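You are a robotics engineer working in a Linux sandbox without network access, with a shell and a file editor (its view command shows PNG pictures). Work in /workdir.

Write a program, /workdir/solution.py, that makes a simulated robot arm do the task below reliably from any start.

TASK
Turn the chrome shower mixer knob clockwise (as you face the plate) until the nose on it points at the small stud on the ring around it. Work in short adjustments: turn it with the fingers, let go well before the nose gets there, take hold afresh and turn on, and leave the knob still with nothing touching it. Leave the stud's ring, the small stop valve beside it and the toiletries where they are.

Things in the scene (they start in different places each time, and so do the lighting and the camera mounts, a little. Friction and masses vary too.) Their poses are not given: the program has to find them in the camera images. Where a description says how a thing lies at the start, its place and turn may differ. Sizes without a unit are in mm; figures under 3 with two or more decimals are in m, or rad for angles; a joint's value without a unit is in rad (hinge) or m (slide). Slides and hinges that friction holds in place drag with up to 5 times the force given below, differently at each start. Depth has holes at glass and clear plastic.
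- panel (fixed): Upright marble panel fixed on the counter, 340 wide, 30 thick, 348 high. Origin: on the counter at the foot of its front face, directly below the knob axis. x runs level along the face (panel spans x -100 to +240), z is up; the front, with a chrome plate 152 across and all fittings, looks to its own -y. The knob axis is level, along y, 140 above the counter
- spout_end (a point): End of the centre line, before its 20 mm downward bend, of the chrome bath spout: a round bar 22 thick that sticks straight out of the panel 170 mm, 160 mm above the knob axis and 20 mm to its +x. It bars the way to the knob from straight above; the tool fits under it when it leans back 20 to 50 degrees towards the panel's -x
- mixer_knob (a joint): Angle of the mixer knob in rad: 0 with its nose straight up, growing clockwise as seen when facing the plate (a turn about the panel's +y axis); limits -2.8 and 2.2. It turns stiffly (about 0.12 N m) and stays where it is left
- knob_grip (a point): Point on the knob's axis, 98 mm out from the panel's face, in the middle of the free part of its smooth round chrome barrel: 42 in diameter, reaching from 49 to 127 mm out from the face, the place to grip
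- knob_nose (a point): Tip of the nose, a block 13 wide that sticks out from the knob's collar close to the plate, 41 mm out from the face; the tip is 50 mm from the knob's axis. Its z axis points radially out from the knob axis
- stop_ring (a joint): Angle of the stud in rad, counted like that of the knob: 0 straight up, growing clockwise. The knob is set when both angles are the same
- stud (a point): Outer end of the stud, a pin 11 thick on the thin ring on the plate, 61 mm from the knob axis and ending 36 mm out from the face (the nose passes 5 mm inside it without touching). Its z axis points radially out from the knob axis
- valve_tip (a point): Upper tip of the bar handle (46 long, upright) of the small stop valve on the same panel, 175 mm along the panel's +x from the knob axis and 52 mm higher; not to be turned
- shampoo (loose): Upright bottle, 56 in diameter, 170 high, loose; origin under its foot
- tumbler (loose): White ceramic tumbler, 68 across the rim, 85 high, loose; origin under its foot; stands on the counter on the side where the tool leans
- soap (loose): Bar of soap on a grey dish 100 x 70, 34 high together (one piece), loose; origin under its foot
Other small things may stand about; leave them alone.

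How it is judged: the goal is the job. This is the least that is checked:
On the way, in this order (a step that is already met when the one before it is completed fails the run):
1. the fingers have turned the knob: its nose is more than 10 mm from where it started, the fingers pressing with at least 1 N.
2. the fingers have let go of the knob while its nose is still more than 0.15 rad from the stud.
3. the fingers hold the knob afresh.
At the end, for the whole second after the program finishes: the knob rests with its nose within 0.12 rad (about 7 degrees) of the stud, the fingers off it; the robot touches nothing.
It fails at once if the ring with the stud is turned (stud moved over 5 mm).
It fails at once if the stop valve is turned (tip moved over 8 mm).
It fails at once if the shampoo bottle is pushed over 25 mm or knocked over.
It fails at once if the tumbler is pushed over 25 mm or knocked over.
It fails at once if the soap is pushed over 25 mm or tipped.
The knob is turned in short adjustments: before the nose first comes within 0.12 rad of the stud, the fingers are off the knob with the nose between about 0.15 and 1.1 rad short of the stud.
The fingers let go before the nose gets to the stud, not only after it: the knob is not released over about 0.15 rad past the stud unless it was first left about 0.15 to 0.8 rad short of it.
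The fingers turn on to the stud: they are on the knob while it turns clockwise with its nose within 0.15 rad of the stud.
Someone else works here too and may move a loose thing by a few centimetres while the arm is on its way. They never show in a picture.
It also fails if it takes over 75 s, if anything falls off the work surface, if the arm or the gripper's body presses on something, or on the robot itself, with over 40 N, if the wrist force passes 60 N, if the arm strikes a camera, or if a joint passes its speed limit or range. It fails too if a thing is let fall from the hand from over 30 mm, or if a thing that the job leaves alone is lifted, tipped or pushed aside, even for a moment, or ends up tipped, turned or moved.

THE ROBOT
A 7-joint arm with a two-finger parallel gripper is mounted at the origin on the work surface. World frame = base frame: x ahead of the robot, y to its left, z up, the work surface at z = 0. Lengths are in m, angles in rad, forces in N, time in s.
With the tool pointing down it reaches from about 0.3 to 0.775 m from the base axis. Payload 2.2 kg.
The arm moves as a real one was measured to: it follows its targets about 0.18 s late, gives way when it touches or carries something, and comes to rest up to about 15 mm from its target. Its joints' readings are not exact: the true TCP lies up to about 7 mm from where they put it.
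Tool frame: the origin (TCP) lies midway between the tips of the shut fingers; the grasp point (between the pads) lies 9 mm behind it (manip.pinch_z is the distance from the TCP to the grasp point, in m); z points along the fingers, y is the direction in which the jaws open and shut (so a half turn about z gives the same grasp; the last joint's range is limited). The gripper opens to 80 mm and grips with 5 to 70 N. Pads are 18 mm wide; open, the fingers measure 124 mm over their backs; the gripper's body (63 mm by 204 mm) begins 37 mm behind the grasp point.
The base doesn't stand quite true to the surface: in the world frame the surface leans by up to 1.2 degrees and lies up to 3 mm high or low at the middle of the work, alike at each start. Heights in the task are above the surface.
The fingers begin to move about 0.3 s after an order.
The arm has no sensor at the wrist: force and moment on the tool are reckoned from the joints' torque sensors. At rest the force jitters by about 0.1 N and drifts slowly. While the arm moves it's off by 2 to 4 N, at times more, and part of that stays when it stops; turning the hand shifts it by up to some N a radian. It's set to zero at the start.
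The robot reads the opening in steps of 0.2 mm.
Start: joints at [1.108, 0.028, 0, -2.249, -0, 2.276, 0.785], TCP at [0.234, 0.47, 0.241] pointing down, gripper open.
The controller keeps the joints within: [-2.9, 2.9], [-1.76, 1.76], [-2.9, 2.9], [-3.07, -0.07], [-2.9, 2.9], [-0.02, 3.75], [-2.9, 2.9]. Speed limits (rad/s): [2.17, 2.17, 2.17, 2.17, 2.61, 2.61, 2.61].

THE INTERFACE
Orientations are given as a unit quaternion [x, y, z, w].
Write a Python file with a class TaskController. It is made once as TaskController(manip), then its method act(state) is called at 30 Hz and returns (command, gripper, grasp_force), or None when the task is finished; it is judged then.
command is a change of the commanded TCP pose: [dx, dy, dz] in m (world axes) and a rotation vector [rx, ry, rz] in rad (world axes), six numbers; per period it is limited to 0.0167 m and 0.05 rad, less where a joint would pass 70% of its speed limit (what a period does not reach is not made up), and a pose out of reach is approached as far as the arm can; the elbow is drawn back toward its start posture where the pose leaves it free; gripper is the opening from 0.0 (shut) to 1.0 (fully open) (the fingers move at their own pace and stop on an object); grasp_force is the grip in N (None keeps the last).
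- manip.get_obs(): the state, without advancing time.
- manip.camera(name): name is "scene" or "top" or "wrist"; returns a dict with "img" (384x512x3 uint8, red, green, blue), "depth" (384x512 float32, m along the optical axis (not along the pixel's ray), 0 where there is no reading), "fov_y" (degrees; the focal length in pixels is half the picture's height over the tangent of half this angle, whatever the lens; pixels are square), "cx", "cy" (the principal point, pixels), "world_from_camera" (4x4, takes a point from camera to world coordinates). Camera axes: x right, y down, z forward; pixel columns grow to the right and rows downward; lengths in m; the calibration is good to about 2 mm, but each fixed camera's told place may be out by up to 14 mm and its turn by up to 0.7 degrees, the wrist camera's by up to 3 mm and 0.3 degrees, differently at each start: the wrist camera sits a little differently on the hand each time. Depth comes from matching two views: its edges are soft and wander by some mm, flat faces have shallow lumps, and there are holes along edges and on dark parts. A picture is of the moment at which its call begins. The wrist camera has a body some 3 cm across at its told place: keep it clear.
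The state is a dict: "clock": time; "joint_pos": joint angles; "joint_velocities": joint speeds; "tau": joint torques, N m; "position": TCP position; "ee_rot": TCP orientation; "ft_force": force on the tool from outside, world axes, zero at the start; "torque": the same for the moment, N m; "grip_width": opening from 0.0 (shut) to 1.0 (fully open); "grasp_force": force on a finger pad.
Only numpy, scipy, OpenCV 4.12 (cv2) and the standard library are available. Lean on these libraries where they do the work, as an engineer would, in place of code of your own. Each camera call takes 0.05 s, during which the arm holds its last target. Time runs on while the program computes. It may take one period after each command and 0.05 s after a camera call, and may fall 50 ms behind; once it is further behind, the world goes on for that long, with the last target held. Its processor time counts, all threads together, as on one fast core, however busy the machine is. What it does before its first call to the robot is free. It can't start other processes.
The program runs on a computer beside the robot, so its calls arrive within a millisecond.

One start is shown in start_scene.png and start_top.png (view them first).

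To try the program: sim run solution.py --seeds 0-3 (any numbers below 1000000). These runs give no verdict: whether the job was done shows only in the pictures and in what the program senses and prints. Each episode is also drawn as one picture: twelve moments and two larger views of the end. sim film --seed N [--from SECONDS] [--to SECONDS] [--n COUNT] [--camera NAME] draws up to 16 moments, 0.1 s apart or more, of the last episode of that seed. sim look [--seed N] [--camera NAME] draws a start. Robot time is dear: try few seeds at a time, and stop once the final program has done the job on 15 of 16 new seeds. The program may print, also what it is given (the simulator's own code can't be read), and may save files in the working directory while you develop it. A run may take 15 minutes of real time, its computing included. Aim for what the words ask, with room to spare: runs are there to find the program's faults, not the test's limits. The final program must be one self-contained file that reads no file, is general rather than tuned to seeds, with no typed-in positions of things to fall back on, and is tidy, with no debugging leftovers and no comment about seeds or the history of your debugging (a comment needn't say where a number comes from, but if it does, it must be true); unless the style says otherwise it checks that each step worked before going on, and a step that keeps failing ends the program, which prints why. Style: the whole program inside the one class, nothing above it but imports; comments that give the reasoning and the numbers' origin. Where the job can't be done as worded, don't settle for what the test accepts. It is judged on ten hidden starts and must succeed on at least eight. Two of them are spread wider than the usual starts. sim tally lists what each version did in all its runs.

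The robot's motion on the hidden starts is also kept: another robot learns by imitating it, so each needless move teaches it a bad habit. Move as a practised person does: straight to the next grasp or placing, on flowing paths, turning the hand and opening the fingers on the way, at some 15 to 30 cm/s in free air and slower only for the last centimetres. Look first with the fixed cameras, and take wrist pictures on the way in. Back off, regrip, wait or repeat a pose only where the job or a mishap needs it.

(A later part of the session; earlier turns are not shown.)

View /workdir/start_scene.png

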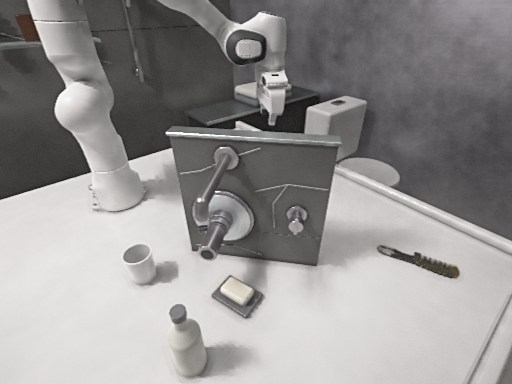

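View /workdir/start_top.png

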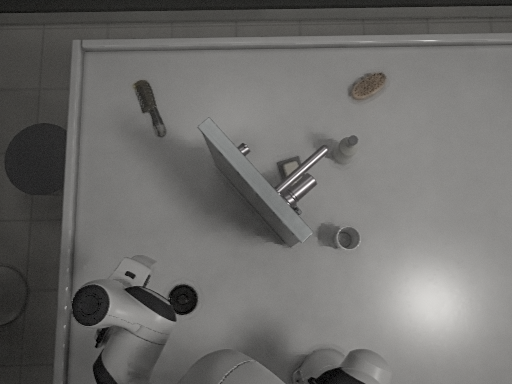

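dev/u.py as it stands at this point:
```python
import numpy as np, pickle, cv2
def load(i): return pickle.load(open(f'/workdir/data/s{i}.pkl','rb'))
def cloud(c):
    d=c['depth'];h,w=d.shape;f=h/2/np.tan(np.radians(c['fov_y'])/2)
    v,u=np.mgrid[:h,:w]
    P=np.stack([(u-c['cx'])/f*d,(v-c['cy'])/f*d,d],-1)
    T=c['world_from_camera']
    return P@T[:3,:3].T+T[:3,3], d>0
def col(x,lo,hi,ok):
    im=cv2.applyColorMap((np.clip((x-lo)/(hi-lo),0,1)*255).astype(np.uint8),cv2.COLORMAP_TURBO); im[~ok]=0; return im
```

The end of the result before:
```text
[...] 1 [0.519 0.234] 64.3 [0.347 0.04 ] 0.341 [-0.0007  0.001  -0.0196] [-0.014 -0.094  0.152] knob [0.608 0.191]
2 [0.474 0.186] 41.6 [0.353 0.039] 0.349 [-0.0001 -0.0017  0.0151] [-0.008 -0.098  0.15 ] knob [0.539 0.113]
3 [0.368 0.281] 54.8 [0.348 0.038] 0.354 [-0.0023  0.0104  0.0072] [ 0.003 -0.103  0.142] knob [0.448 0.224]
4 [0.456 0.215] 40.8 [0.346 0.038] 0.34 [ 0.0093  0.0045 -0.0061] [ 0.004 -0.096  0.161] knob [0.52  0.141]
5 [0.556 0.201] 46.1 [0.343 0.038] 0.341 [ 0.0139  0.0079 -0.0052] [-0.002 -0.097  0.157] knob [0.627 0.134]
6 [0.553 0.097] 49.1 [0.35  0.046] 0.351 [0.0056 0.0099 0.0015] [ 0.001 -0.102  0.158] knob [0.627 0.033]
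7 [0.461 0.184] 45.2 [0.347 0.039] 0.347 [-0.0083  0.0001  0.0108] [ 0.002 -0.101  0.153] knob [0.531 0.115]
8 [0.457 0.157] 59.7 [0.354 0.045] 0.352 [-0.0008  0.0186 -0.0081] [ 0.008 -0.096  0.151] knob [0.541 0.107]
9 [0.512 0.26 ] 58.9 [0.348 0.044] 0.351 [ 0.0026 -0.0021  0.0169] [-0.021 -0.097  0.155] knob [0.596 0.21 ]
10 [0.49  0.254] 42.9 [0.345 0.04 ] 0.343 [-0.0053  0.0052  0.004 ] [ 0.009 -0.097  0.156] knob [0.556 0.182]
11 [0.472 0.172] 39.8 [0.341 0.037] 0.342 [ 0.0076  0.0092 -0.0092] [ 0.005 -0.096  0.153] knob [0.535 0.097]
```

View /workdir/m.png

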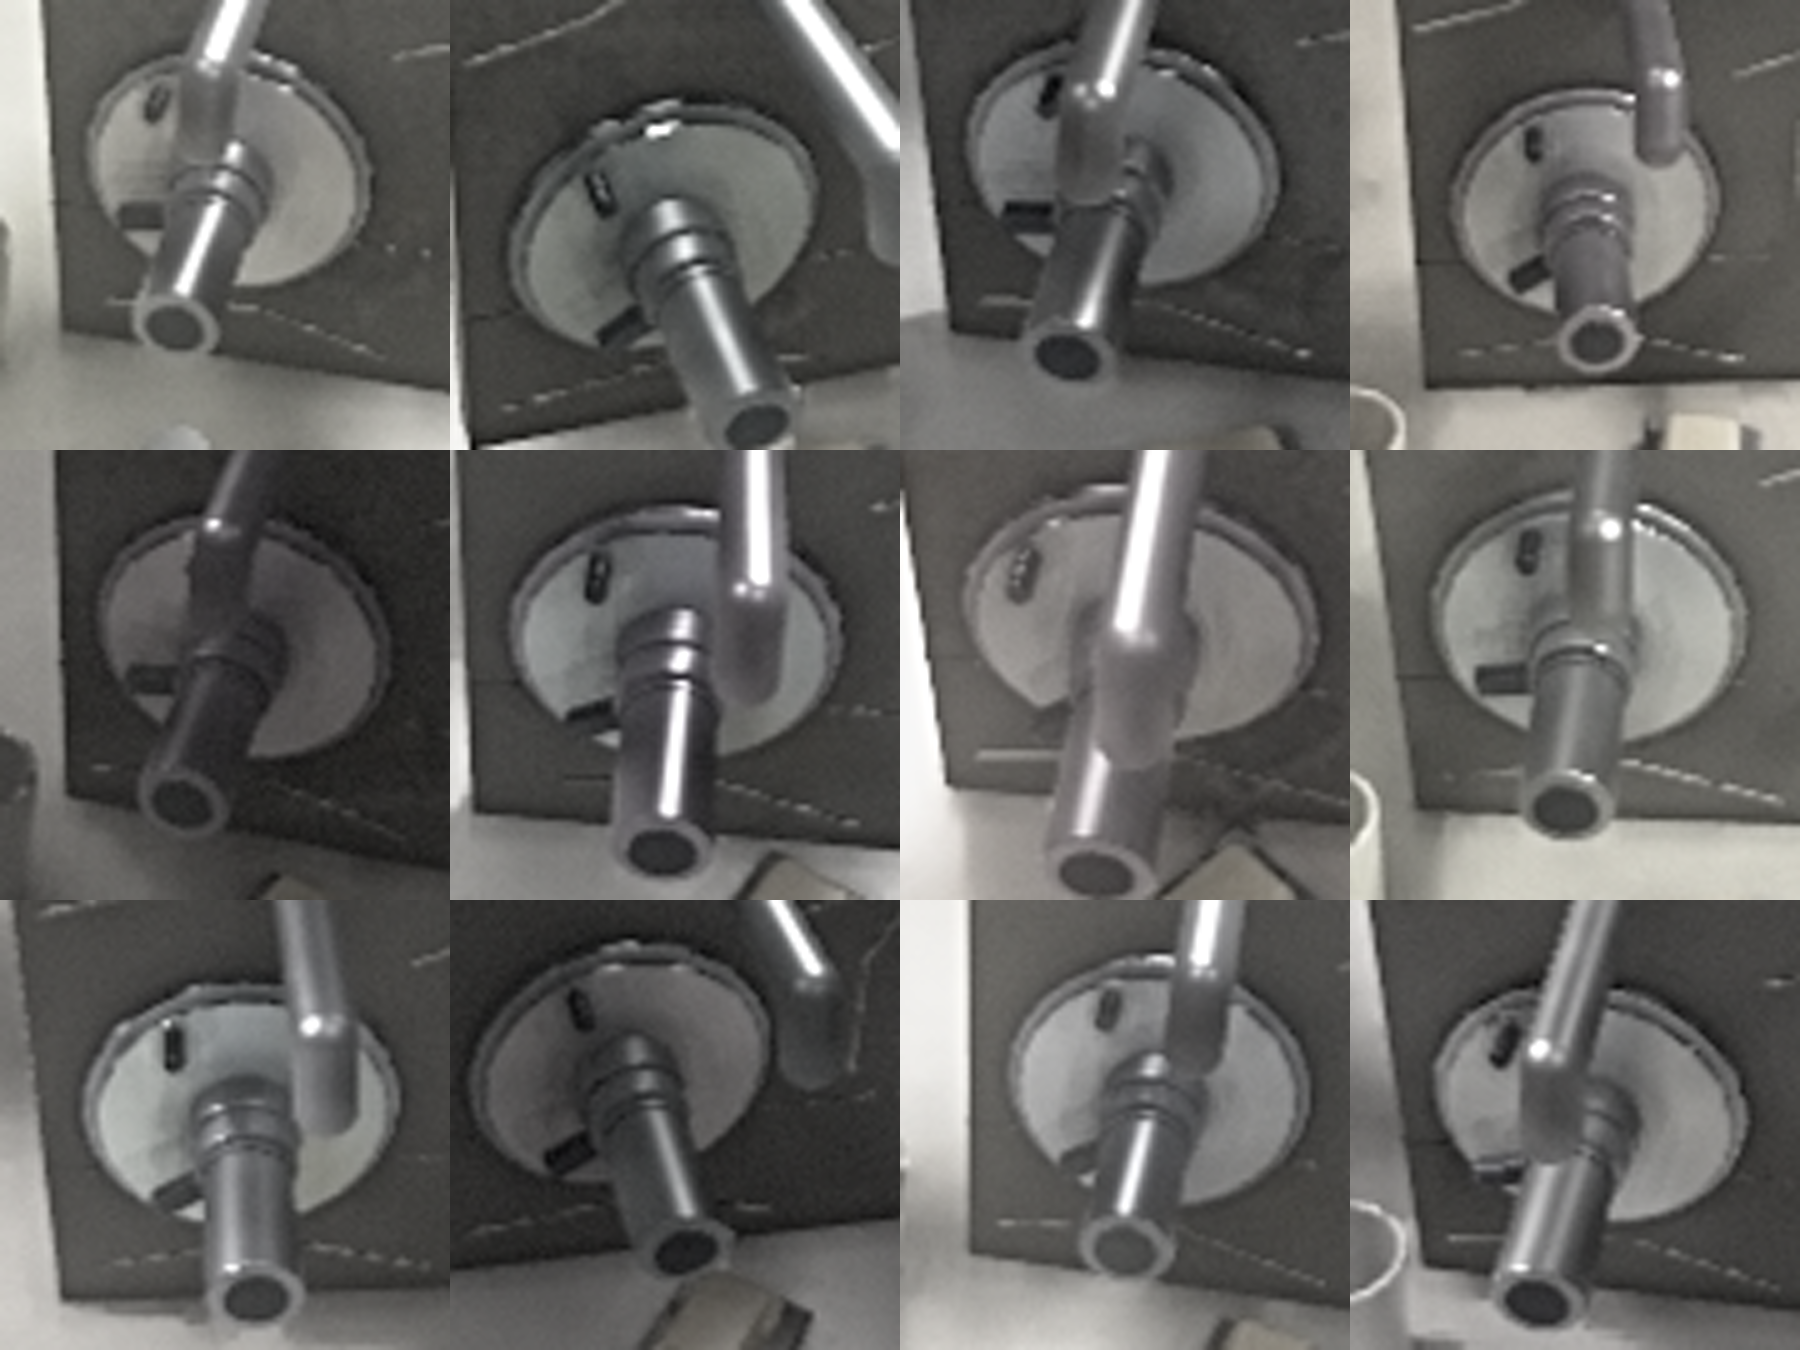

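```bash
cd /workdir/dev; cat > kin.py <<'E'
import numpy as np
from scipy.spatial.transform import Rotation as R
A=[0,0,0,.0825,-.0825,0,.088];D=[.333,0,.316,0,.384,0,0];AL=np.array([0,-1,1,1,-1,1,1])*np.pi/2
Q0=np.array([1.108,0.028,0,-2.249,0,2.276,0.785])
LO=np.array([-2.9,-1.76,-2.9,-3.07,-2.9,-.02,-2.9]);HI=np.array([2.9,1.76,2.9,-.07,2.9,3.75,2.9])
def fk(q):
    T=np.eye(4);out=[]
    for a,d,al,t in zip(A,D,AL,q):
        c,s,ca,sa=np.cos(t),np.sin(t),np.cos(al),np.sin(al)
        T=T@np.array([[c,-s,0,a],[s*ca,c*ca,-sa,-d*sa],[s*sa,c*sa,ca,d*ca],[0,0,0,1]]);out.append(T)
    E=np.eye(4);E[:3,:3]=R.from_euler('z',-np.pi/4).as_matrix();E[2,3]=.107+.1122
    out.append(T@E);return out
def jac(F):
    p=F[7][:3,3];return np.array([np.r_[np.cross(T[:3,2],p-T[:3,3]),T[:3,2]] for T in F[:7]]).T
def ik(q,p,Rm,n=6,k=.1):
    for _ in range(n):
        F=fk(q);J=jac(F);e=np.r_[p-F[7][:3,3],R.from_matrix(Rm@F[7][:3,:3].T).as_rotvec()]
        Ji=J.T@np.linalg.inv(J@J.T+1e-5*np.eye(6))
        q=np.clip(q+Ji@e+k*(np.eye(7)-Ji@J)@(Q0-q),LO,HI)
    return q
# capsules (frame index, a, b, r)
CAP={'l4':(3,(0,0,-.06),(0,0,.06),.06),'l5a':(4,(0,0,-.31),(0,0,-.21),.06),'l5b':(4,(0,.085,-.2),(0,.075,0),.04),'l5hub':(4,(0,.03,0),(0,.07,0),.052),
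'l6':(5,(0,0,-.03),(0,0,.01),.052),'l6b':(5,(.088,.04,0),(.088,-.02,0),.047),'l7':(6,(0,0,.0),(0,0,.09),.045),'l7g':(6,(.02,.02,.08),(.045,.045,.08),.028),
'cam':(7,(.08,0,-.092),(.04,0,-.1),.02),'f1':(7,(0,.048,-.008),(0,.05,-.05),.012),'f2':(7,(0,-.048,-.008),(0,-.05,-.05),.012),
'h1':(7,(0,-.082,-.066),(0,.082,-.066),.024),'h2':(7,(0,-.07,-.085),(0,.07,-.085),.03)}
def pts(F):
    t=np.linspace(0,1,12)[:,None]
    return {k:((np.array(a)*(1-t)+np.array(b)*t)@F[i][:3,:3].T+F[i][:3,3],r) for k,(i,a,b,r) in CAP.items()}
def boxd(P,lo,hi): return np.linalg.norm(np.maximum(0,np.maximum(lo-P,P-hi)),axis=1)
def clear(q,o,yaw):
    Rp=R.from_euler('z',yaw).as_matrix();res={}
    for k,(P,r) in pts(fk(q)).items():
        L=(P-np.r_[o,0])@Rp
        res[k,'panel']=boxd(L,np.array([-.105,-.005,0]),np.array([.245,.035,.348])).min()-r
        res[k,'spout']=min(boxd(L,np.array([.02,-.17,.3]),np.array([.02,0,.3])).min(),boxd(L,np.array([.02,-.17,.28]),np.array([.02,-.17,.3])).min())-r-.011
    return res
def tool(a,b):
    back=np.array([-np.sin(a)*np.cos(b),-np.sin(b),np.cos(a)*np.cos(b)]);y=-np.array([np.cos(a),0,np.sin(a)]);z=-back
    return np.c_[np.cross(y,z),y,z]
E
cat > k1.py <<'E'
from kin import *
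from u import *
d=load(0);F=fk(d['st']['joint_pos']);print(F[7],d['st']['position'],R.from_quat(d['st']['ee_rot']).as_matrix()); print(np.linalg.inv(F[7])@d['wrist']['world_from_camera'])
print(tool(0,0))
for o,yaw in [((.449,.232),39),((.519,.234),64),((.368,.281),55),((.553,.097),49),((.457,.157),60),((.4,.1),70),((.58,.1),70),((.38,.3),30)]:
    yaw=np.radians(yaw);Rp=R.from_euler('z',yaw).as_matrix()
    for b in (0,10,20):
      s=''
      for a in (48,20):
        Rt=Rp@tool(np.radians(a),np.radians(b));p=np.r_[o,0]+Rp@[0,-.098,.14]+Rt[:,2]*.0088
        q=np.array([0.3,0,0,-2.2,0,2.5,1.8]);q=ik(q,p,Rt,80,.3);q=ik(q,p,Rt,3,0)
        c=clear(q,o,yaw);k=sorted([k for k in c if k[0][0]=='l'],key=c.get)[:2]
        s+=f"  a{a} {q.round(1)} "+' '.join(f'{x[0]}-{x[1]}:{c[x]*1e3:.0f}' for x in k)
      print(o,round(np.degrees(yaw)),'b',b,s)
E
python3 k1.py
cat > p2.py <<'E'
from u import *
from scipy import ndimage as ni
PO=[(.449,.232,39.1),(.519,.234,64.3),(.474,.186,41.6),(.368,.281,54.8),(.456,.215,40.8),(.556,.201,46.1),(.553,.097,49.1),(.461,.184,45.2),(.457,.157,59.7),(.512,.26,58.9),(.49,.254,42.9),(.472,.172,39.8)]
if __name__=='__main__':
  for i,(ox,oy,yw) in enumerate(PO):
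    d=load(i);yw=np.radians(yw);x=np.array([np.cos(yw),np.sin(yw)]);y=np.array([-x[1],x[0]]);o=np.array([ox,oy])
    S,ok=cloud(d['top']); L=np.stack([(S[...,:2]-o)@x,(S[...,:2]-o)@y,S[...,2]],-1)
    m=ok&(L[...,2]>.035)&(L[...,2]<.2)&(L[...,1]<-.02)&(L[...,1]>-.45)&(abs(L[...,0])<.3)&~((abs(L[...,0])<.04)&(L[...,1]>-.14))
    lab,n=ni.label(ni.binary_dilation(m,iterations=2))
    print(i,[(((L[(lab==k)&m][:,:2].mean(0))*1e3).round().tolist(),int(L[(lab==k)&m][:,2].max()*1e3)) for k in range(1,n+1) if ((lab==k)&m).sum()>70])
E
python3 p2.py
```

```text
[[ 4.46500463e-01  8.94783137e-01  6.88768542e-04  2.34578504e-01]
 [ 8.94782066e-01 -4.46500994e-01  1.38406868e-03  4.70106142e-01]
 [ 1.54597716e-03 -1.68956789e-06 -9.99998805e-01  2.42017677e-01]
 [ 0.00000000e+00  0.00000000e+00  0.00000000e+00  1.00000000e+00]] [0.2345785  0.47010614 0.24201768] [[ 4.46501498e-01  8.94782620e-01  6.88768542e-04]
 [ 8.94781550e-01 -4.46502029e-01  1.38406868e-03]
 [ 1.54597715e-03 -1.69135613e-06 -9.99998805e-01]]
[[ 8.12525018e-05 -9.30118102e-01 -3.67260547e-01  8.02746377e-02]
 [ 9.99999944e-01 -4.37196028e-05  3.31962941e-04 -8.60281425e-03]
 [-3.24821226e-04 -3.67260553e-01  9.30118047e-01 -9.16330822e-02]
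 [ 0.00000000e+00  0.00000000e+00  0.00000000e+00  1.00000000e+00]]
[[ 0. -1.  0.]
 [-1. -0.  0.]
 [ 0. -0. -1.]]
(0.449, 0.232) 39 b 0   a48 [-0.3  0.5  0.4 -2.6 -0.6  3.8  2.3] l7-panel:48 l6b-panel:52  a20 [ 0.7  0.2 -0.3 -2.4  0.8  2.9  1.3] l5hub-panel:-52 l6-panel:-51
(0.449, 0.232) 39 b 10   a48 [-0.3  0.5  0.2 -2.4 -1.2  3.8  2.7] l7-panel:70 l7-spout:80  a20 [ 0.6  0.2 -0.3 -2.4  0.9  2.7  1.1] l5hub-panel:-22 l6-panel:-14
(0.449, 0.232) 39 b 20   a48 [-0.   0.6 -0.1 -2.1 -1.7  3.8  2.9] l7-spout:76 l6b-spout:85  a20 [ 0.5  0.3 -0.3 -2.3  1.   2.5  1. ] l7-spout:15 l5hub-panel:21
(0.519, 0.234) 64 b 0   a48 [ 2.3 -0.9 -2.1 -2.2  0.2  3.1  1. ] l5hub-panel:-37 l5b-panel:-28  a20 [ 0.5  0.5 -0.2 -2.   0.7  2.6  1. ] l5hub-panel:-52 l6-panel:-51
(0.519, 0.234) 64 b 10   a48 [ 0.3  0.5 -0.2 -2.   1.4  2.3  0.3] l6-panel:9 l5hub-panel:18  a20 [ 0.4  0.5 -0.2 -1.9  0.7  2.4  0.9] l5hub-panel:-13 l6-panel:-12
(0.519, 0.234) 64 b 20   a48 [ 0.2  0.6 -0.1 -1.9  1.2  2.1  0.4] l6-panel:45 l5hub-panel:51  a20 [ 0.4  0.6 -0.2 -1.8  0.7  2.1  0.9] l7-spout:15 l6b-spout:24
(0.368, 0.281) 55 b 0   a48 [-0.3  0.4  0.4 -2.6 -0.8  3.8  2.3] l7-panel:48 l6b-panel:52  a20 [ 0.8  0.2 -0.2 -2.5  0.9  2.9  1.1] l5hub-panel:-52 l6-panel:-52
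(0.368, 0.281) 55 b 10   a48 [ 2.1 -0.9 -1.8 -2.7  0.4  3.4  0.9] l5hub-panel:-10 l5b-panel:-0  a20 [ 0.7  0.2 -0.3 -2.5  0.9  2.7  1. ] l5hub-panel:-17 l6-panel:-13
(0.368, 0.281) 55 b 20   a48 [ 0.6  0.2 -0.3 -2.5  1.6  2.3  0.2] l6-panel:46 l5hub-spout:55  a20 [ 0.7  0.2 -0.3 -2.4  0.9  2.4  1. ] l7-spout:15 l6b-spout:24
(0.553, 0.097) 49 b 0   a48 [ 0.3  0.5 -0.3 -2.1  1.6  2.4  0.1] l6-panel:-25 l5hub-panel:-10  a20 [ 0.3  0.4 -0.3 -2.1  0.8  2.6  0.9] l5hub-panel:-52 l6-panel:-50
(0.553, 0.097) 49 b 10   a48 [ 0.2  0.5 -0.3 -2.   1.4  2.3  0.2] l6-panel:9 l5hub-panel:19  a20 [ 0.3  0.5 -0.3 -1.9  0.8  2.4  0.9] l5hub-panel:-11 l6-panel:-11
(0.553, 0.097) 49 b 20   a48 [-2.9 -1.8  2.9 -0.1  2.9  3.8 -2.9] l5b-panel:-40 l6b-panel:-40  a20 [ 0.2  0.6 -0.3 -1.8  0.8  2.1  0.9] l7-spout:15 l6b-spout:24
(0.457, 0.157) 60 b 0   a48 [ 0.5  0.3 -0.4 -2.3  1.7  2.4 -0. ] l6-panel:-24 l5hub-panel:1  a20 [ 0.5  0.3 -0.3 -2.3  0.8  2.7  0.8] l5hub-panel:-47 l6-panel:-47
(0.457, 0.157) 60 b 10   a48 [ 0.4  0.3 -0.3 -2.3  1.4  2.2  0.1] l6-panel:10 l5hub-panel:28  a20 [ 0.5  0.3 -0.3 -2.2  0.8  2.4  0.8] l6-panel:-9 l5hub-panel:-8
(0.457, 0.157) 60 b 20   a48 [ 0.6  1.1 -1.4 -1.1 -2.   3.8  2.9] l4-panel:45 l5a-panel:96  a20 [ 0.4  0.4 -0.3 -2.1  0.8  2.2  0.8] l7-spout:15 l5hub-spout:22
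(0.4, 0.1) 70 b 0   a48 [ 0.4  0.2 -0.5 -2.4  1.4  2.3 -0.1] l6-panel:-21 l5hub-panel:9  a20 [ 0.5  0.2 -0.4 -2.5  0.8  2.6  0.5] l6-panel:-47 l5hub-panel:-35
(0.4, 0.1) 70 b 10   a48 [ 1.7 -0.8 -1.9 -2.4  0.1  2.7  0.7] l5hub-panel:-4 l6-panel:6  a20 [ 0.5  0.2 -0.4 -2.3  0.7  2.4  0.6] l6-panel:-9 l5hub-panel:1
(0.4, 0.1) 70 b 20   a48 [ 0.6  0.9 -1.3 -1.3 -2.1  3.8  2.9] l4-panel:90 l7-spout:141  a20 [ 0.4  0.3 -0.4 -2.2  0.7  2.1  0.6] l7-spout:15 l5hub-spout:17
(0.58, 0.1) 70 b 0   a48 [ 0.1  0.6 -0.1 -1.8  1.3  2.2  0.2] l6-panel:-25 l5hub-panel:-14  a20 [ 0.2  0.6 -0.2 -1.8  0.7  2.4  0.7] l6-panel:-47 l5hub-panel:-44
(0.58, 0.1) 70 b 10   a48 [ 2.9 -0.5  2.9 -1.9  1.1  2.1  0.2] l5hub-panel:173 l5b-panel:175  a20 [ 0.2  0.6 -0.2 -1.6  0.6  2.1  0.7] l6-panel:-9 l5hub-panel:-6
(0.58, 0.1) 70 b 20   a48 [-0.1  0.8 -0.  -1.5  0.9  1.8  0.4] l6-panel:45 l5hub-panel:49  a20 [ 0.1  0.8 -0.2 -1.4  0.6  1.9  0.8] l7-spout:15 l5hub-spout:21
(0.38, 0.3) 30 b 0   a48 [ 0.3  0.3  0.2 -2.8 -0.1  3.8  2.3] l7-panel:46 l6b-panel:51  a20 [ 1.   0.1 -0.4 -2.6  0.6  3.1  1.8] l5hub-panel:-50 l5b-panel:-40
(0.38, 0.3) 30 b 10   a48 [-0.1  0.4  0.4 -2.8 -0.4  3.8  2.3] l7-panel:67 l6b-panel:80  a20 [ 0.8  0.1 -0.2 -2.6  1.1  2.9  1.3] l5hub-panel:-30 l5b-panel:-19
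(0.38, 0.3) 30 b 20   a48 [ 2.1 -1.  -1.8 -2.8  0.4  3.7  1.1] l5hub-panel:27 l5b-panel:36  a20 [ 0.7  0.1 -0.3 -2.5  1.2  2.7  1.2] l7-spout:15 l5hub-panel:16
0 [([184.0, -43.0], 197), ([12.0, -218.0], 194), ([89.0, -129.0], 167), ([-155.0, -48.0], 73)]
1 [([-22.0, -248.0], 167), ([-147.0, -150.0], 66)]
2 [([194.0, -39.0], 199), ([-2.0, -228.0], 180), ([-179.0, -73.0], 75)]
3 [([-53.0, -245.0], 185), ([180.0, -35.0], 199), ([-135.0, -136.0], 78)]
4 [([-0.0, -247.0], 167), ([176.0, -35.0], 186), ([-117.0, -92.0], 62)]
5 [([-53.0, -249.0], 168), ([-192.0, -44.0], 58)]
6 [([212.0, -385.0], 45), ([-13.0, -389.0], 52), ([22.0, -231.0], 198), ([-140.0, -135.0], 85)]
7 [([-26.0, -225.0], 180), ([-125.0, -100.0], 71)]
8 [([22.0, -248.0], 198), ([-199.0, -86.0], 79)]
9 [([243.0, -419.0], 46), ([5.0, -215.0], 191), ([178.0, -41.0], 199), ([-199.0, -95.0], 77)]
10 [([-13.0, -257.0], 170), ([182.0, -36.0], 188), ([53.0, -77.0], 77), ([-152.0, -40.0], 61)]
11 [([174.0, -37.0], 199), ([-43.0, -215.0], 166), ([-112.0, -76.0], 169)]
```

```bash
cd /workdir/dev; cat > k2.py <<'E'
from kin import *
import kin
FL=np.diag([-1,-1,1.])
for o,yaw in [((.449,.232),39),((.519,.234),64),((.368,.281),55),((.553,.097),49),((.457,.157),60),((.4,.1),70),((.58,.1),70),((.58,.28),70),((.38,.3),30),((.4,.1),32),((.58,.2),32)]:
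    yaw=np.radians(yaw);Rp=R.from_euler('z',yaw).as_matrix()
    for b in (20,28,36):
      s='';q=np.array([0.4,0.3,-0.2,-2.2,0.6,2.2,-2.2])
      for a in list(range(10,20))+list(range(20,49,2)):
        Rt=Rp@tool(np.radians(a),np.radians(b))@FL;p=np.r_[o,0]+Rp@[0,-.104,.14]+Rt[:,2]*.0088
        q=ik(q,p,Rt,10,.2);q=ik(q,p,Rt,2,0)
        if a in(20,34,48):
          c=clear(q,o,yaw);k=sorted([k for k in c if k[0][0]=='l'],key=c.get)[:1]
          s+=f" |a{a} "+' '.join('%.2f'%v for v in q[[3,4,5,6]])+' '+' '.join(f'{x[0]}-{x[1]}:{c[x]*1e3:.0f}' for x in k)
      print(o,round(np.degrees(yaw)),'b',b,s)
E
python3 k2.py; python3 -c "
from u import *
a=load(3);b=load(1)
f=lambda im,x,y:cv2.resize(im[y:y+130,x:x+130,::-1],None,fx=6,fy=6,interpolation=cv2.INTER_CUBIC)
cv2.imwrite('../m.png',np.hstack([f(load(7)['scene']['img'],200,0),f(load(7)['top']['img'],40,225)]))"
```

View /workdir/m.png

```text
(0.449, 0.232) 39 b 20  |a20 -2.30 0.90 2.50 -2.06 l7g-spout:-17 |a34 -2.34 1.35 2.49 -2.53 l7g-spout:3 |a48 -2.38 1.72 2.34 -2.90 l7g-spout:33
(0.449, 0.232) 39 b 28  |a20 -2.23 0.91 2.32 -2.11 l7g-spout:-28 |a34 -2.29 1.26 2.32 -2.50 l7g-spout:-6 |a48 -2.34 1.57 2.20 -2.87 l7g-spout:26
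(0.449, 0.232) 39 b 36  |a20 -2.16 0.91 2.15 -2.14 l7g-spout:-17 |a34 -2.23 1.19 2.15 -2.49 l7g-spout:-6 |a48 -2.27 1.44 2.06 -2.82 l7g-spout:22
(0.519, 0.234) 64 b 20  |a20 -1.79 0.38 2.23 -2.03 l7g-spout:-17 |a34 -1.87 0.62 2.32 -2.33 l7g-spout:3 |a48 -1.89 1.04 2.22 -2.72 l7g-spout:34
(0.519, 0.234) 64 b 28  |a20 -1.66 0.39 2.04 -2.04 l7g-spout:-28 |a34 -1.75 0.59 2.13 -2.31 l7g-spout:-6 |a48 -1.79 0.85 2.11 -2.62 l7g-spout:26
(0.519, 0.234) 64 b 36  |a20 -1.52 0.38 1.85 -2.03 l7g-spout:-17 |a34 -1.62 0.52 1.95 -2.27 l7g-spout:-6 |a48 -1.67 0.67 1.98 -2.52 l7g-spout:22
(0.368, 0.281) 55 b 20  |a20 -2.37 0.86 2.46 -2.16 l7g-spout:-17 |a34 -2.42 1.27 2.45 -2.60 l7g-spout:3 |a48 -2.45 1.60 2.30 -2.90 l7g-spout:31
(0.368, 0.281) 55 b 28  |a20 -2.30 0.85 2.28 -2.19 l7g-spout:-28 |a34 -2.36 1.17 2.28 -2.56 l7g-spout:-6 |a48 -2.39 1.44 2.16 -2.90 l7g-spout:26
(0.368, 0.281) 55 b 36  |a20 -2.22 0.84 2.12 -2.21 l7g-spout:-17 |a34 -2.28 1.09 2.11 -2.54 l7g-spout:-6 |a48 -2.32 1.31 2.03 -2.86 l7g-spout:22
(0.553, 0.097) 49 b 20  |a20 -1.82 0.50 2.21 -2.10 l7g-spout:-17 |a34 -1.89 0.82 2.25 -2.44 l7g-spout:3 |a48 -1.91 1.17 2.14 -2.78 l7g-spout:34
(0.553, 0.097) 49 b 28  |a20 -1.70 0.50 2.03 -2.10 l7g-spout:-28 |a34 -1.78 0.74 2.08 -2.39 l7g-spout:-6 |a48 -1.82 1.01 2.02 -2.70 l7g-spout:26
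(0.553, 0.097) 49 b 36  |a20 -1.57 0.47 1.85 -2.09 l7g-spout:-17 |a34 -1.65 0.66 1.91 -2.35 l7g-spout:-6 |a48 -1.70 0.86 1.90 -2.62 l7g-spout:22
(0.457, 0.157) 60 b 20  |a20 -2.09 0.61 2.25 -2.26 l7g-spout:-17 |a34 -2.14 0.93 2.23 -2.60 l7g-spout:3 |a48 -2.15 1.21 2.10 -2.90 l7g-spout:33
(0.457, 0.157) 60 b 28  |a20 -1.99 0.58 2.07 -2.26 l7g-spout:-28 |a34 -2.04 0.84 2.07 -2.56 l7g-spout:-6 |a48 -2.06 1.07 1.98 -2.84 l7g-spout:26
(0.457, 0.157) 60 b 36  |a20 -1.87 0.55 1.90 -2.24 l7g-spout:-17 |a34 -1.93 0.75 1.91 -2.51 l7g-spout:-6 |a48 -1.95 0.93 1.86 -2.78 l7g-spout:22
(0.4, 0.1) 70 b 20  |a20 -2.21 0.57 2.17 -2.47 l7g-spout:-17 |a34 -2.22 0.83 2.11 -2.77 l7g-spout:3 |a48 -2.22 1.02 1.98 -2.90 l7g-spout:31
(0.4, 0.1) 70 b 28  |a20 -2.10 0.52 2.00 -2.45 l7g-spout:-28 |a34 -2.12 0.73 1.96 -2.71 l7g-spout:-6 |a48 -2.12 0.89 1.86 -2.90 l7g-spout:25
(0.4, 0.1) 70 b 36  |a20 -1.99 0.47 1.83 -2.42 l7g-spout:-17 |a34 -2.01 0.64 1.81 -2.66 l7g-spout:-6 |a48 -2.01 0.78 1.74 -2.89 l7g-spout:22
(0.58, 0.1) 70 b 20  |a20 -1.43 0.23 1.95 -2.18 l7g-spout:-17 |a34 -1.50 0.39 2.02 -2.38 l7g-spout:3 |a48 -1.53 0.52 2.03 -2.57 l7g-spout:34
(0.58, 0.1) 70 b 28  |a20 -1.23 0.22 1.73 -2.16 l7g-spout:-28 |a34 -1.31 0.34 1.80 -2.34 l7g-spout:-6 |a48 -1.35 0.45 1.82 -2.51 l7g-spout:26
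(0.58, 0.1) 70 b 36  |a20 -0.96 0.19 1.48 -2.13 l7g-spout:-17 |a34 -1.07 0.29 1.56 -2.30 l7g-spout:-6 |a48 -1.12 0.38 1.60 -2.46 l7g-spout:22
(0.58, 0.28) 70 b 20  |a20 -1.34 0.19 2.04 -1.93 l7g-spout:-17 |a34 -1.48 0.26 2.21 -2.10 l7g-spout:3 |a48 -1.56 0.10 2.34 -2.17 l5hub-panel:32
(0.58, 0.28) 70 b 28  |a20 -1.14 0.21 1.82 -1.93 l7g-spout:-28 |a34 -1.30 0.31 1.98 -2.13 l7g-spout:-6 |a48 -1.39 0.36 2.08 -2.31 l7g-spout:26
(0.58, 0.28) 70 b 36  |a20 -0.85 0.22 1.57 -1.92 l7g-spout:-17 |a34 -1.07 0.32 1.74 -2.11 l7g-spout:-6 |a48 -1.18 0.40 1.83 -2.31 l7g-spout:22
(0.38, 0.3) 30 b 20  |a20 -2.53 1.17 2.71 -1.99 l7g-spout:-17 |a34 -2.54 1.76 2.71 -2.60 l7g-spout:3 |a48 -2.58 2.17 2.54 -2.90 l7g-spout:30
(0.38, 0.3) 30 b 28  |a20 -2.50 1.20 2.53 -2.07 l7g-spout:-28 |a34 -2.54 1.63 2.53 -2.56 l7g-spout:-6 |a48 -2.58 1.97 2.40 -2.90 l7g-spout:25
(0.38, 0.3) 30 b 36  |a20 -2.46 1.21 2.35 -2.14 l7g-spout:-17 |a34 -2.51 1.53 2.35 -2.54 l7g-spout:-6 |a48 -2.56 1.81 2.24 -2.90 l7g-spout:22
(0.4, 0.1) 32 b 20  |a20 -2.52 0.92 2.46 -2.25 l7g-spout:-17 |a34 -2.56 1.29 2.43 -2.67 l7g-spout:3 |a48 -2.59 1.58 2.27 -2.90 l7g-spout:30
(0.4, 0.1) 32 b 28  |a20 -2.45 0.90 2.27 -2.28 l7g-spout:-28 |a34 -2.50 1.19 2.25 -2.64 l7g-spout:-6 |a48 -2.53 1.44 2.12 -2.90 l7g-spout:25
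(0.4, 0.1) 32 b 36  |a20 -2.37 0.89 2.09 -2.30 l7g-spout:-17 |a34 -2.42 1.12 2.07 -2.62 l7g-spout:-6 |a48 -2.45 1.31 1.97 -2.90 l7g-spout:22
(0.58, 0.2) 32 b 20  |a20 -1.94 0.59 2.49 -1.79 l7g-spout:-17 |a34 -2.00 1.08 2.57 -2.28 l7g-spout:3 |a48 -2.03 1.65 2.36 -2.76 l7g-spout:34
(0.58, 0.2) 32 b 28  |a20 -1.85 0.69 2.31 -1.88 l7g-spout:-28 |a34 -1.94 1.08 2.36 -2.29 l7g-spout:-6 |a48 -1.98 1.50 2.24 -2.70 l7g-spout:26
(0.58, 0.2) 32 b 36  |a20 -1.77 0.72 2.14 -1.92 l7g-spout:-17 |a34 -1.86 1.03 2.20 -2.28 l7g-spout:-6 |a48 -1.91 1.36 2.12 -2.65 l7g-spout:22
```

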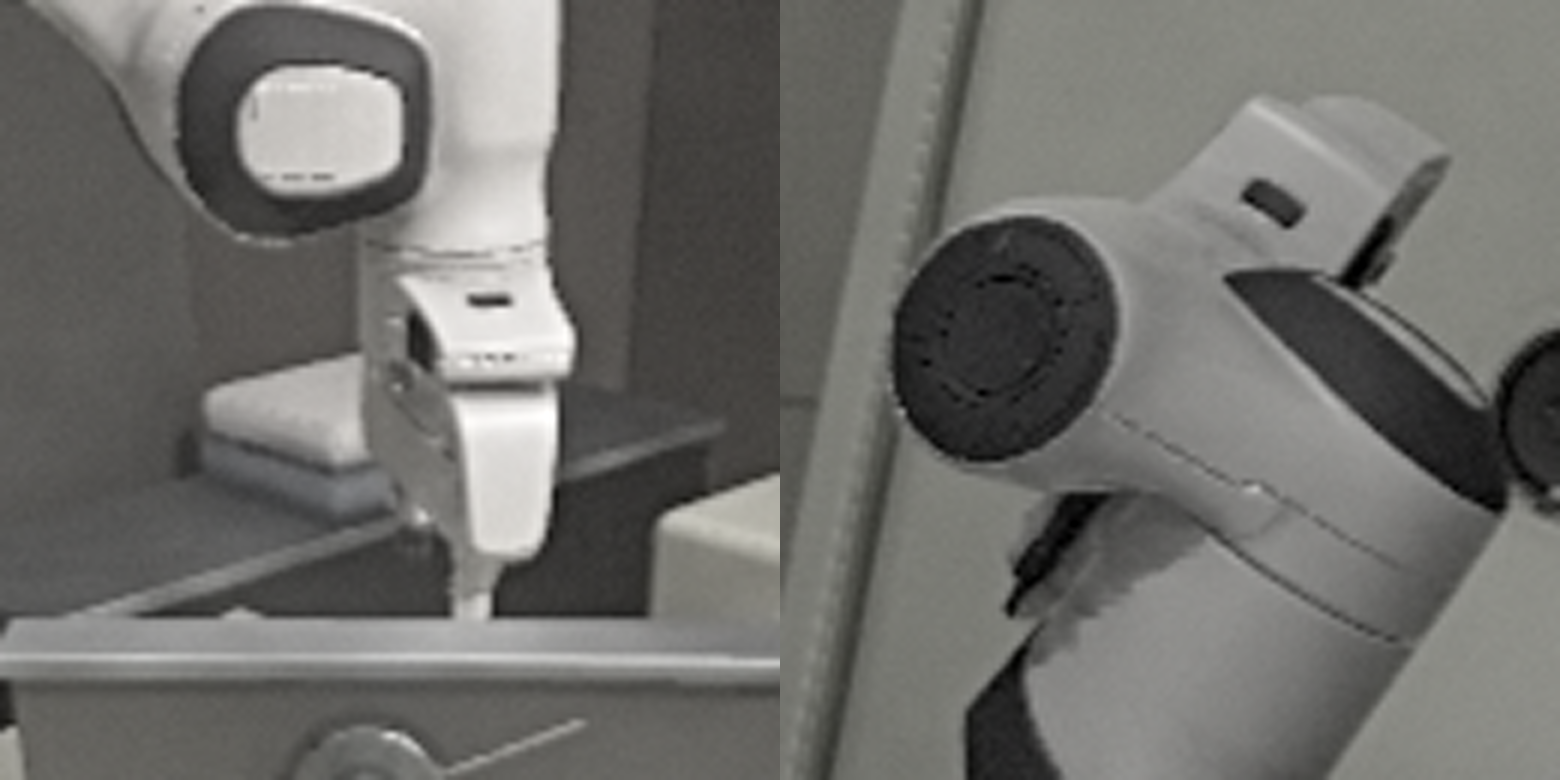

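```bash
cd /workdir/dev; cat > k3.py <<'E'
from kin import *
AS=(20,25,30,35,40,45,50)
print('a',AS)
for o,yaw in [((.449,.232),39),((.519,.234),64),((.368,.281),55),((.553,.097),49),((.457,.157),60),((.4,.1),70),((.58,.28),70),((.38,.3),30),((.58,.2),32)]:
    yaw=np.radians(yaw);Rp=R.from_euler('z',yaw).as_matrix()
    for b in (10,14,18,22):
      s='';q=np.array([0.4,0.3,-0.2,-2.2,0.6,2.2,1])
      for a in list(range(10,20))+list(range(20,51,1)):
        Rt=Rp@tool(np.radians(a),np.radians(b));p=np.r_[o,0]+Rp@[0,-.106,.14]+Rt[:,2]*.0088
        q=ik(q,p,Rt,6,.2);q=ik(q,p,Rt,2,0)
        if a in AS:
          c=clear(q,o,yaw);k=sorted([k for k in c if k[0][0]=='l'],key=c.get)[0]
          s+=f" {k[0]:>5}-{k[1][0]}:{c[k]*1e3:3.0f}"
      print(o,round(np.degrees(yaw)),'b',b,s,q.round(2))
for b in (10,14,18,22):
    print(b,[round(140+(tool(np.radians(a),np.radians(b))@[80.3,-8.6,-82.8])[2]) for a in AS],round(106-(tool(0,np.radians(b))@[80.3,-8.6,-82.8])[1]))
E
python3 k3.py; python3 -c "
from u import *
f=lambda im,x,y:cv2.resize(im[y:y+110,x:x+110,::-1],None,fx=6,fy=6,interpolation=cv2.INTER_CUBIC)
cv2.imwrite('../m.png',np.hstack([f(load(5)['scene']['img'],200,274),f(load(7)['scene']['img'],170,210)]))"
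```

View /workdir/m.png

```text
a (20, 25, 30, 35, 40, 45, 50)
(0.449, 0.232) 39 b 10  l5hub-p:-15 l5hub-p: -6    l6-p: -1    l6-p:  1    l6-p:  5    l6-p: 13    l6-p: 22 [ 0.66  0.25 -0.45 -2.41  1.99  2.49  0.03]
(0.449, 0.232) 39 b 14  l5hub-p:  3 l5hub-p: 11    l6-p: 15    l6-p: 16    l6-p: 20    l6-p: 27    l6-p: 35 [ 0.6   0.25 -0.42 -2.4   1.89  2.43  0.09]
(0.449, 0.232) 39 b 18     l7-s: 14    l7-s: 25    l6-p: 31    l6-p: 32    l6-p: 36    l6-p: 41    l6-p: 49 [ 0.54  0.26 -0.4  -2.39  1.79  2.36  0.14]
(0.449, 0.232) 39 b 22     l7-s: 12    l7-s: 23    l7-s: 33 l5hub-s: 42 l5hub-s: 47 l5hub-s: 53 l5hub-s: 60 [ 0.49  0.28 -0.38 -2.37  1.71  2.29  0.18]
(0.519, 0.234) 64 b 10  l5hub-p: -5    l6-p: -2    l6-p: -1    l6-p:  1    l6-p:  5    l6-p: 11    l6-p: 19 [ 0.28  0.51 -0.15 -1.98  1.4   2.26  0.23]
(0.519, 0.234) 64 b 14  l5hub-p: 11    l6-p: 14    l6-p: 15    l6-p: 17    l6-p: 21    l6-p: 26    l6-p: 33 [ 0.24  0.53 -0.13 -1.94  1.33  2.19  0.27]
(0.519, 0.234) 64 b 18     l7-s: 14    l7-s: 25    l6-p: 31    l6-p: 32    l6-p: 36    l6-p: 41    l6-p: 47 [ 0.2   0.56 -0.11 -1.89  1.26  2.12  0.31]
(0.519, 0.234) 64 b 22     l7-s: 12    l7-s: 23    l7-s: 33    l7-s: 43 l5hub-s: 52    l6-p: 56    l6-p: 62 [ 0.17  0.59 -0.08 -1.85  1.2   2.05  0.34]
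(0.368, 0.281) 55 b 10  l5hub-p: -9    l6-p: -2    l6-p: -2    l6-p:  1    l6-p:  6    l6-p: 14    l6-p: 23 [ 0.71  0.18 -0.36 -2.49  1.86  2.44 -0.01]
(0.368, 0.281) 55 b 14  l5hub-p:  8    l6-p: 14    l6-p: 14    l6-p: 16    l6-p: 21    l6-p: 28    l6-p: 36 [ 0.66  0.19 -0.35 -2.48  1.76  2.38  0.05]
(0.368, 0.281) 55 b 18     l7-s: 14    l7-s: 25    l6-p: 30    l6-p: 32    l6-p: 36    l6-p: 42    l6-p: 49 [ 0.61  0.21 -0.34 -2.46  1.67  2.31  0.1 ]
(0.368, 0.281) 55 b 22     l7-s: 12    l7-s: 23    l7-s: 33 l5hub-s: 39 l5hub-s: 44 l5hub-s: 51 l5hub-s: 58 [ 0.57  0.23 -0.32 -2.44  1.59  2.24  0.14]
(0.553, 0.097) 49 b 10  l5hub-p: -4    l6-p: -1    l6-p: -1    l6-p:  1    l6-p:  5    l6-p: 11    l6-p: 19 [ 0.14  0.5  -0.27 -2.01  1.46  2.22  0.21]
(0.553, 0.097) 49 b 14  l5hub-p: 12    l6-p: 14    l6-p: 14    l6-p: 16    l6-p: 20    l6-p: 26    l6-p: 33 [ 0.09  0.52 -0.24 -1.97  1.38  2.15  0.25]
(0.553, 0.097) 49 b 18     l7-s: 14    l7-s: 25    l6-p: 30    l6-p: 32    l6-p: 36    l6-p: 41    l6-p: 47 [ 0.05  0.54 -0.22 -1.93  1.32  2.08  0.28]
(0.553, 0.097) 49 b 22     l7-s: 12    l7-s: 23    l7-s: 33    l7-s: 43 l5hub-s: 50    l6-p: 56    l6-p: 62 [ 0.01  0.57 -0.2  -1.88  1.26  2.01  0.32]
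(0.457, 0.157) 60 b 10     l6-p: -1    l6-p: -2    l6-p: -1    l6-p:  1    l6-p:  6    l6-p: 12    l6-p: 20 [ 0.33  0.35 -0.33 -2.24  1.46  2.2   0.09]
(0.457, 0.157) 60 b 14     l6-p: 15    l6-p: 14    l6-p: 15    l6-p: 17    l6-p: 21    l6-p: 27    l6-p: 34 [ 0.28  0.38 -0.31 -2.21  1.38  2.13  0.13]
(0.457, 0.157) 60 b 18     l7-s: 14    l7-s: 25    l6-p: 30    l6-p: 32    l6-p: 36    l6-p: 42    l6-p: 48 [ 0.24  0.4  -0.29 -2.17  1.31  2.07  0.16]
(0.457, 0.157) 60 b 22     l7-s: 12    l7-s: 23 l5hub-s: 31 l5hub-s: 37 l5hub-s: 44 l5hub-s: 52 l5hub-s: 61 [ 0.2   0.43 -0.27 -2.12  1.25  2.    0.19]
(0.4, 0.1) 70 b 10     l6-p: -1    l6-p:  0    l6-p:  3    l6-p:  6    l6-p: 10    l6-p: 15    l6-p: 23 [ 0.27  0.3  -0.39 -2.32  1.26  2.06 -0.01]
(0.4, 0.1) 70 b 14     l6-p: 14    l6-p: 15    l6-p: 18    l6-p: 20    l6-p: 24    l6-p: 30    l6-p: 37 [ 0.23  0.33 -0.37 -2.27  1.19  2.    0.02]
(0.4, 0.1) 70 b 18     l7-s: 14 l5hub-s: 21 l5hub-s: 26 l5hub-s: 32    l6-p: 39    l6-p: 44    l6-p: 51 [ 0.2   0.36 -0.35 -2.23  1.13  1.93  0.05]
(0.4, 0.1) 70 b 22     l7-s: 12 l5hub-s: 21 l5hub-s: 25 l5hub-s: 31 l5hub-s: 38 l5hub-s: 46 l5hub-s: 55 [ 0.16  0.39 -0.32 -2.18  1.07  1.87  0.08]
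(0.58, 0.28) 70 b 10  l5hub-p:-10 l5hub-p: -6 l5hub-p: -3    l6-p:  0    l6-p:  5    l6-p: 11    l6-p: 19 [ 0.16  0.71  0.05 -1.64  1.18  2.26  0.4 ]
(0.58, 0.28) 70 b 14  l5hub-p:  6 l5hub-p:  9 l5hub-p: 13    l6-p: 16    l6-p: 20    l6-p: 26    l6-p: 33 [ 0.13  0.74  0.06 -1.59  1.11  2.18  0.44]
(0.58, 0.28) 70 b 18     l7-s: 14 l5hub-p: 25 l5hub-p: 28    l6-p: 31    l6-p: 35    l6-p: 40    l6-p: 47 [ 0.1   0.78  0.08 -1.53  1.05  2.1   0.48]
(0.58, 0.28) 70 b 22     l7-s: 12    l7-s: 23    l7-s: 33   l5b-p: 43   l5b-p: 46   l5b-p: 50   l5b-p: 56 [ 0.08  0.82  0.1  -1.46  1.    2.01  0.52]
(0.38, 0.3) 30 b 10  l5hub-p:-22 l5hub-p:-10    l6-p: -1    l6-p:  3    l6-p: 12    l6-p: 22    l6-p: 33 [ 0.94  0.11 -0.49 -2.56  2.53  2.67 -0.23]
(0.38, 0.3) 30 b 14  l5hub-p: -3 l5hub-p:  7    l6-p: 15    l6-p: 17    l6-p: 24    l6-p: 33    l6-p: 43 [ 0.87  0.11 -0.45 -2.58  2.39  2.62 -0.13]
(0.38, 0.3) 30 b 18     l7-s: 14 l5hub-p: 25    l6-p: 31    l6-p: 32    l6-p: 37    l6-p: 45 l5hub-s: 54 [ 0.81  0.11 -0.42 -2.59  2.26  2.56 -0.05]
(0.38, 0.3) 30 b 22     l7-s: 12    l7-s: 23    l7-s: 33 l5hub-s: 39 l5hub-s: 42 l5hub-s: 46 l5hub-s: 53 [ 0.77  0.12 -0.41 -2.59  2.15  2.49  0.02]
(0.58, 0.2) 32 b 10  l5hub-p:-21 l5hub-p:-16 l5hub-p: -8    l6-p: -0    l6-p:  5    l6-p: 12    l6-p: 19 [ 0.46  0.48 -0.36 -2.07  1.89  2.51  0.24]
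(0.58, 0.2) 32 b 14  l5hub-p: -3 l5hub-p:  1 l5hub-p:  8    l6-p: 15    l6-p: 21    l6-p: 27    l6-p: 33 [ 0.39  0.48 -0.31 -2.06  1.8   2.45  0.28]
(0.58, 0.2) 32 b 18  l5hub-p: 14 l5hub-p: 18 l5hub-p: 25    l6-p: 31    l6-p: 36    l6-p: 41    l6-p: 47 [ 0.33  0.49 -0.28 -2.05  1.72  2.38  0.32]
(0.58, 0.2) 32 b 22     l7-s: 12    l7-s: 23    l7-s: 33    l7-s: 43    l6-p: 51    l6-p: 56    l6-p: 62 [ 0.28  0.5  -0.25 -2.03  1.65  2.31  0.35]
10 [206, 205, 203, 200, 197, 194, 190] 199
14 [200, 199, 197, 195, 192, 189, 186] 204
18 [194, 193, 191, 189, 187, 184, 181] 208
22 [187, 186, 185, 183, 181, 179, 177] 211
```

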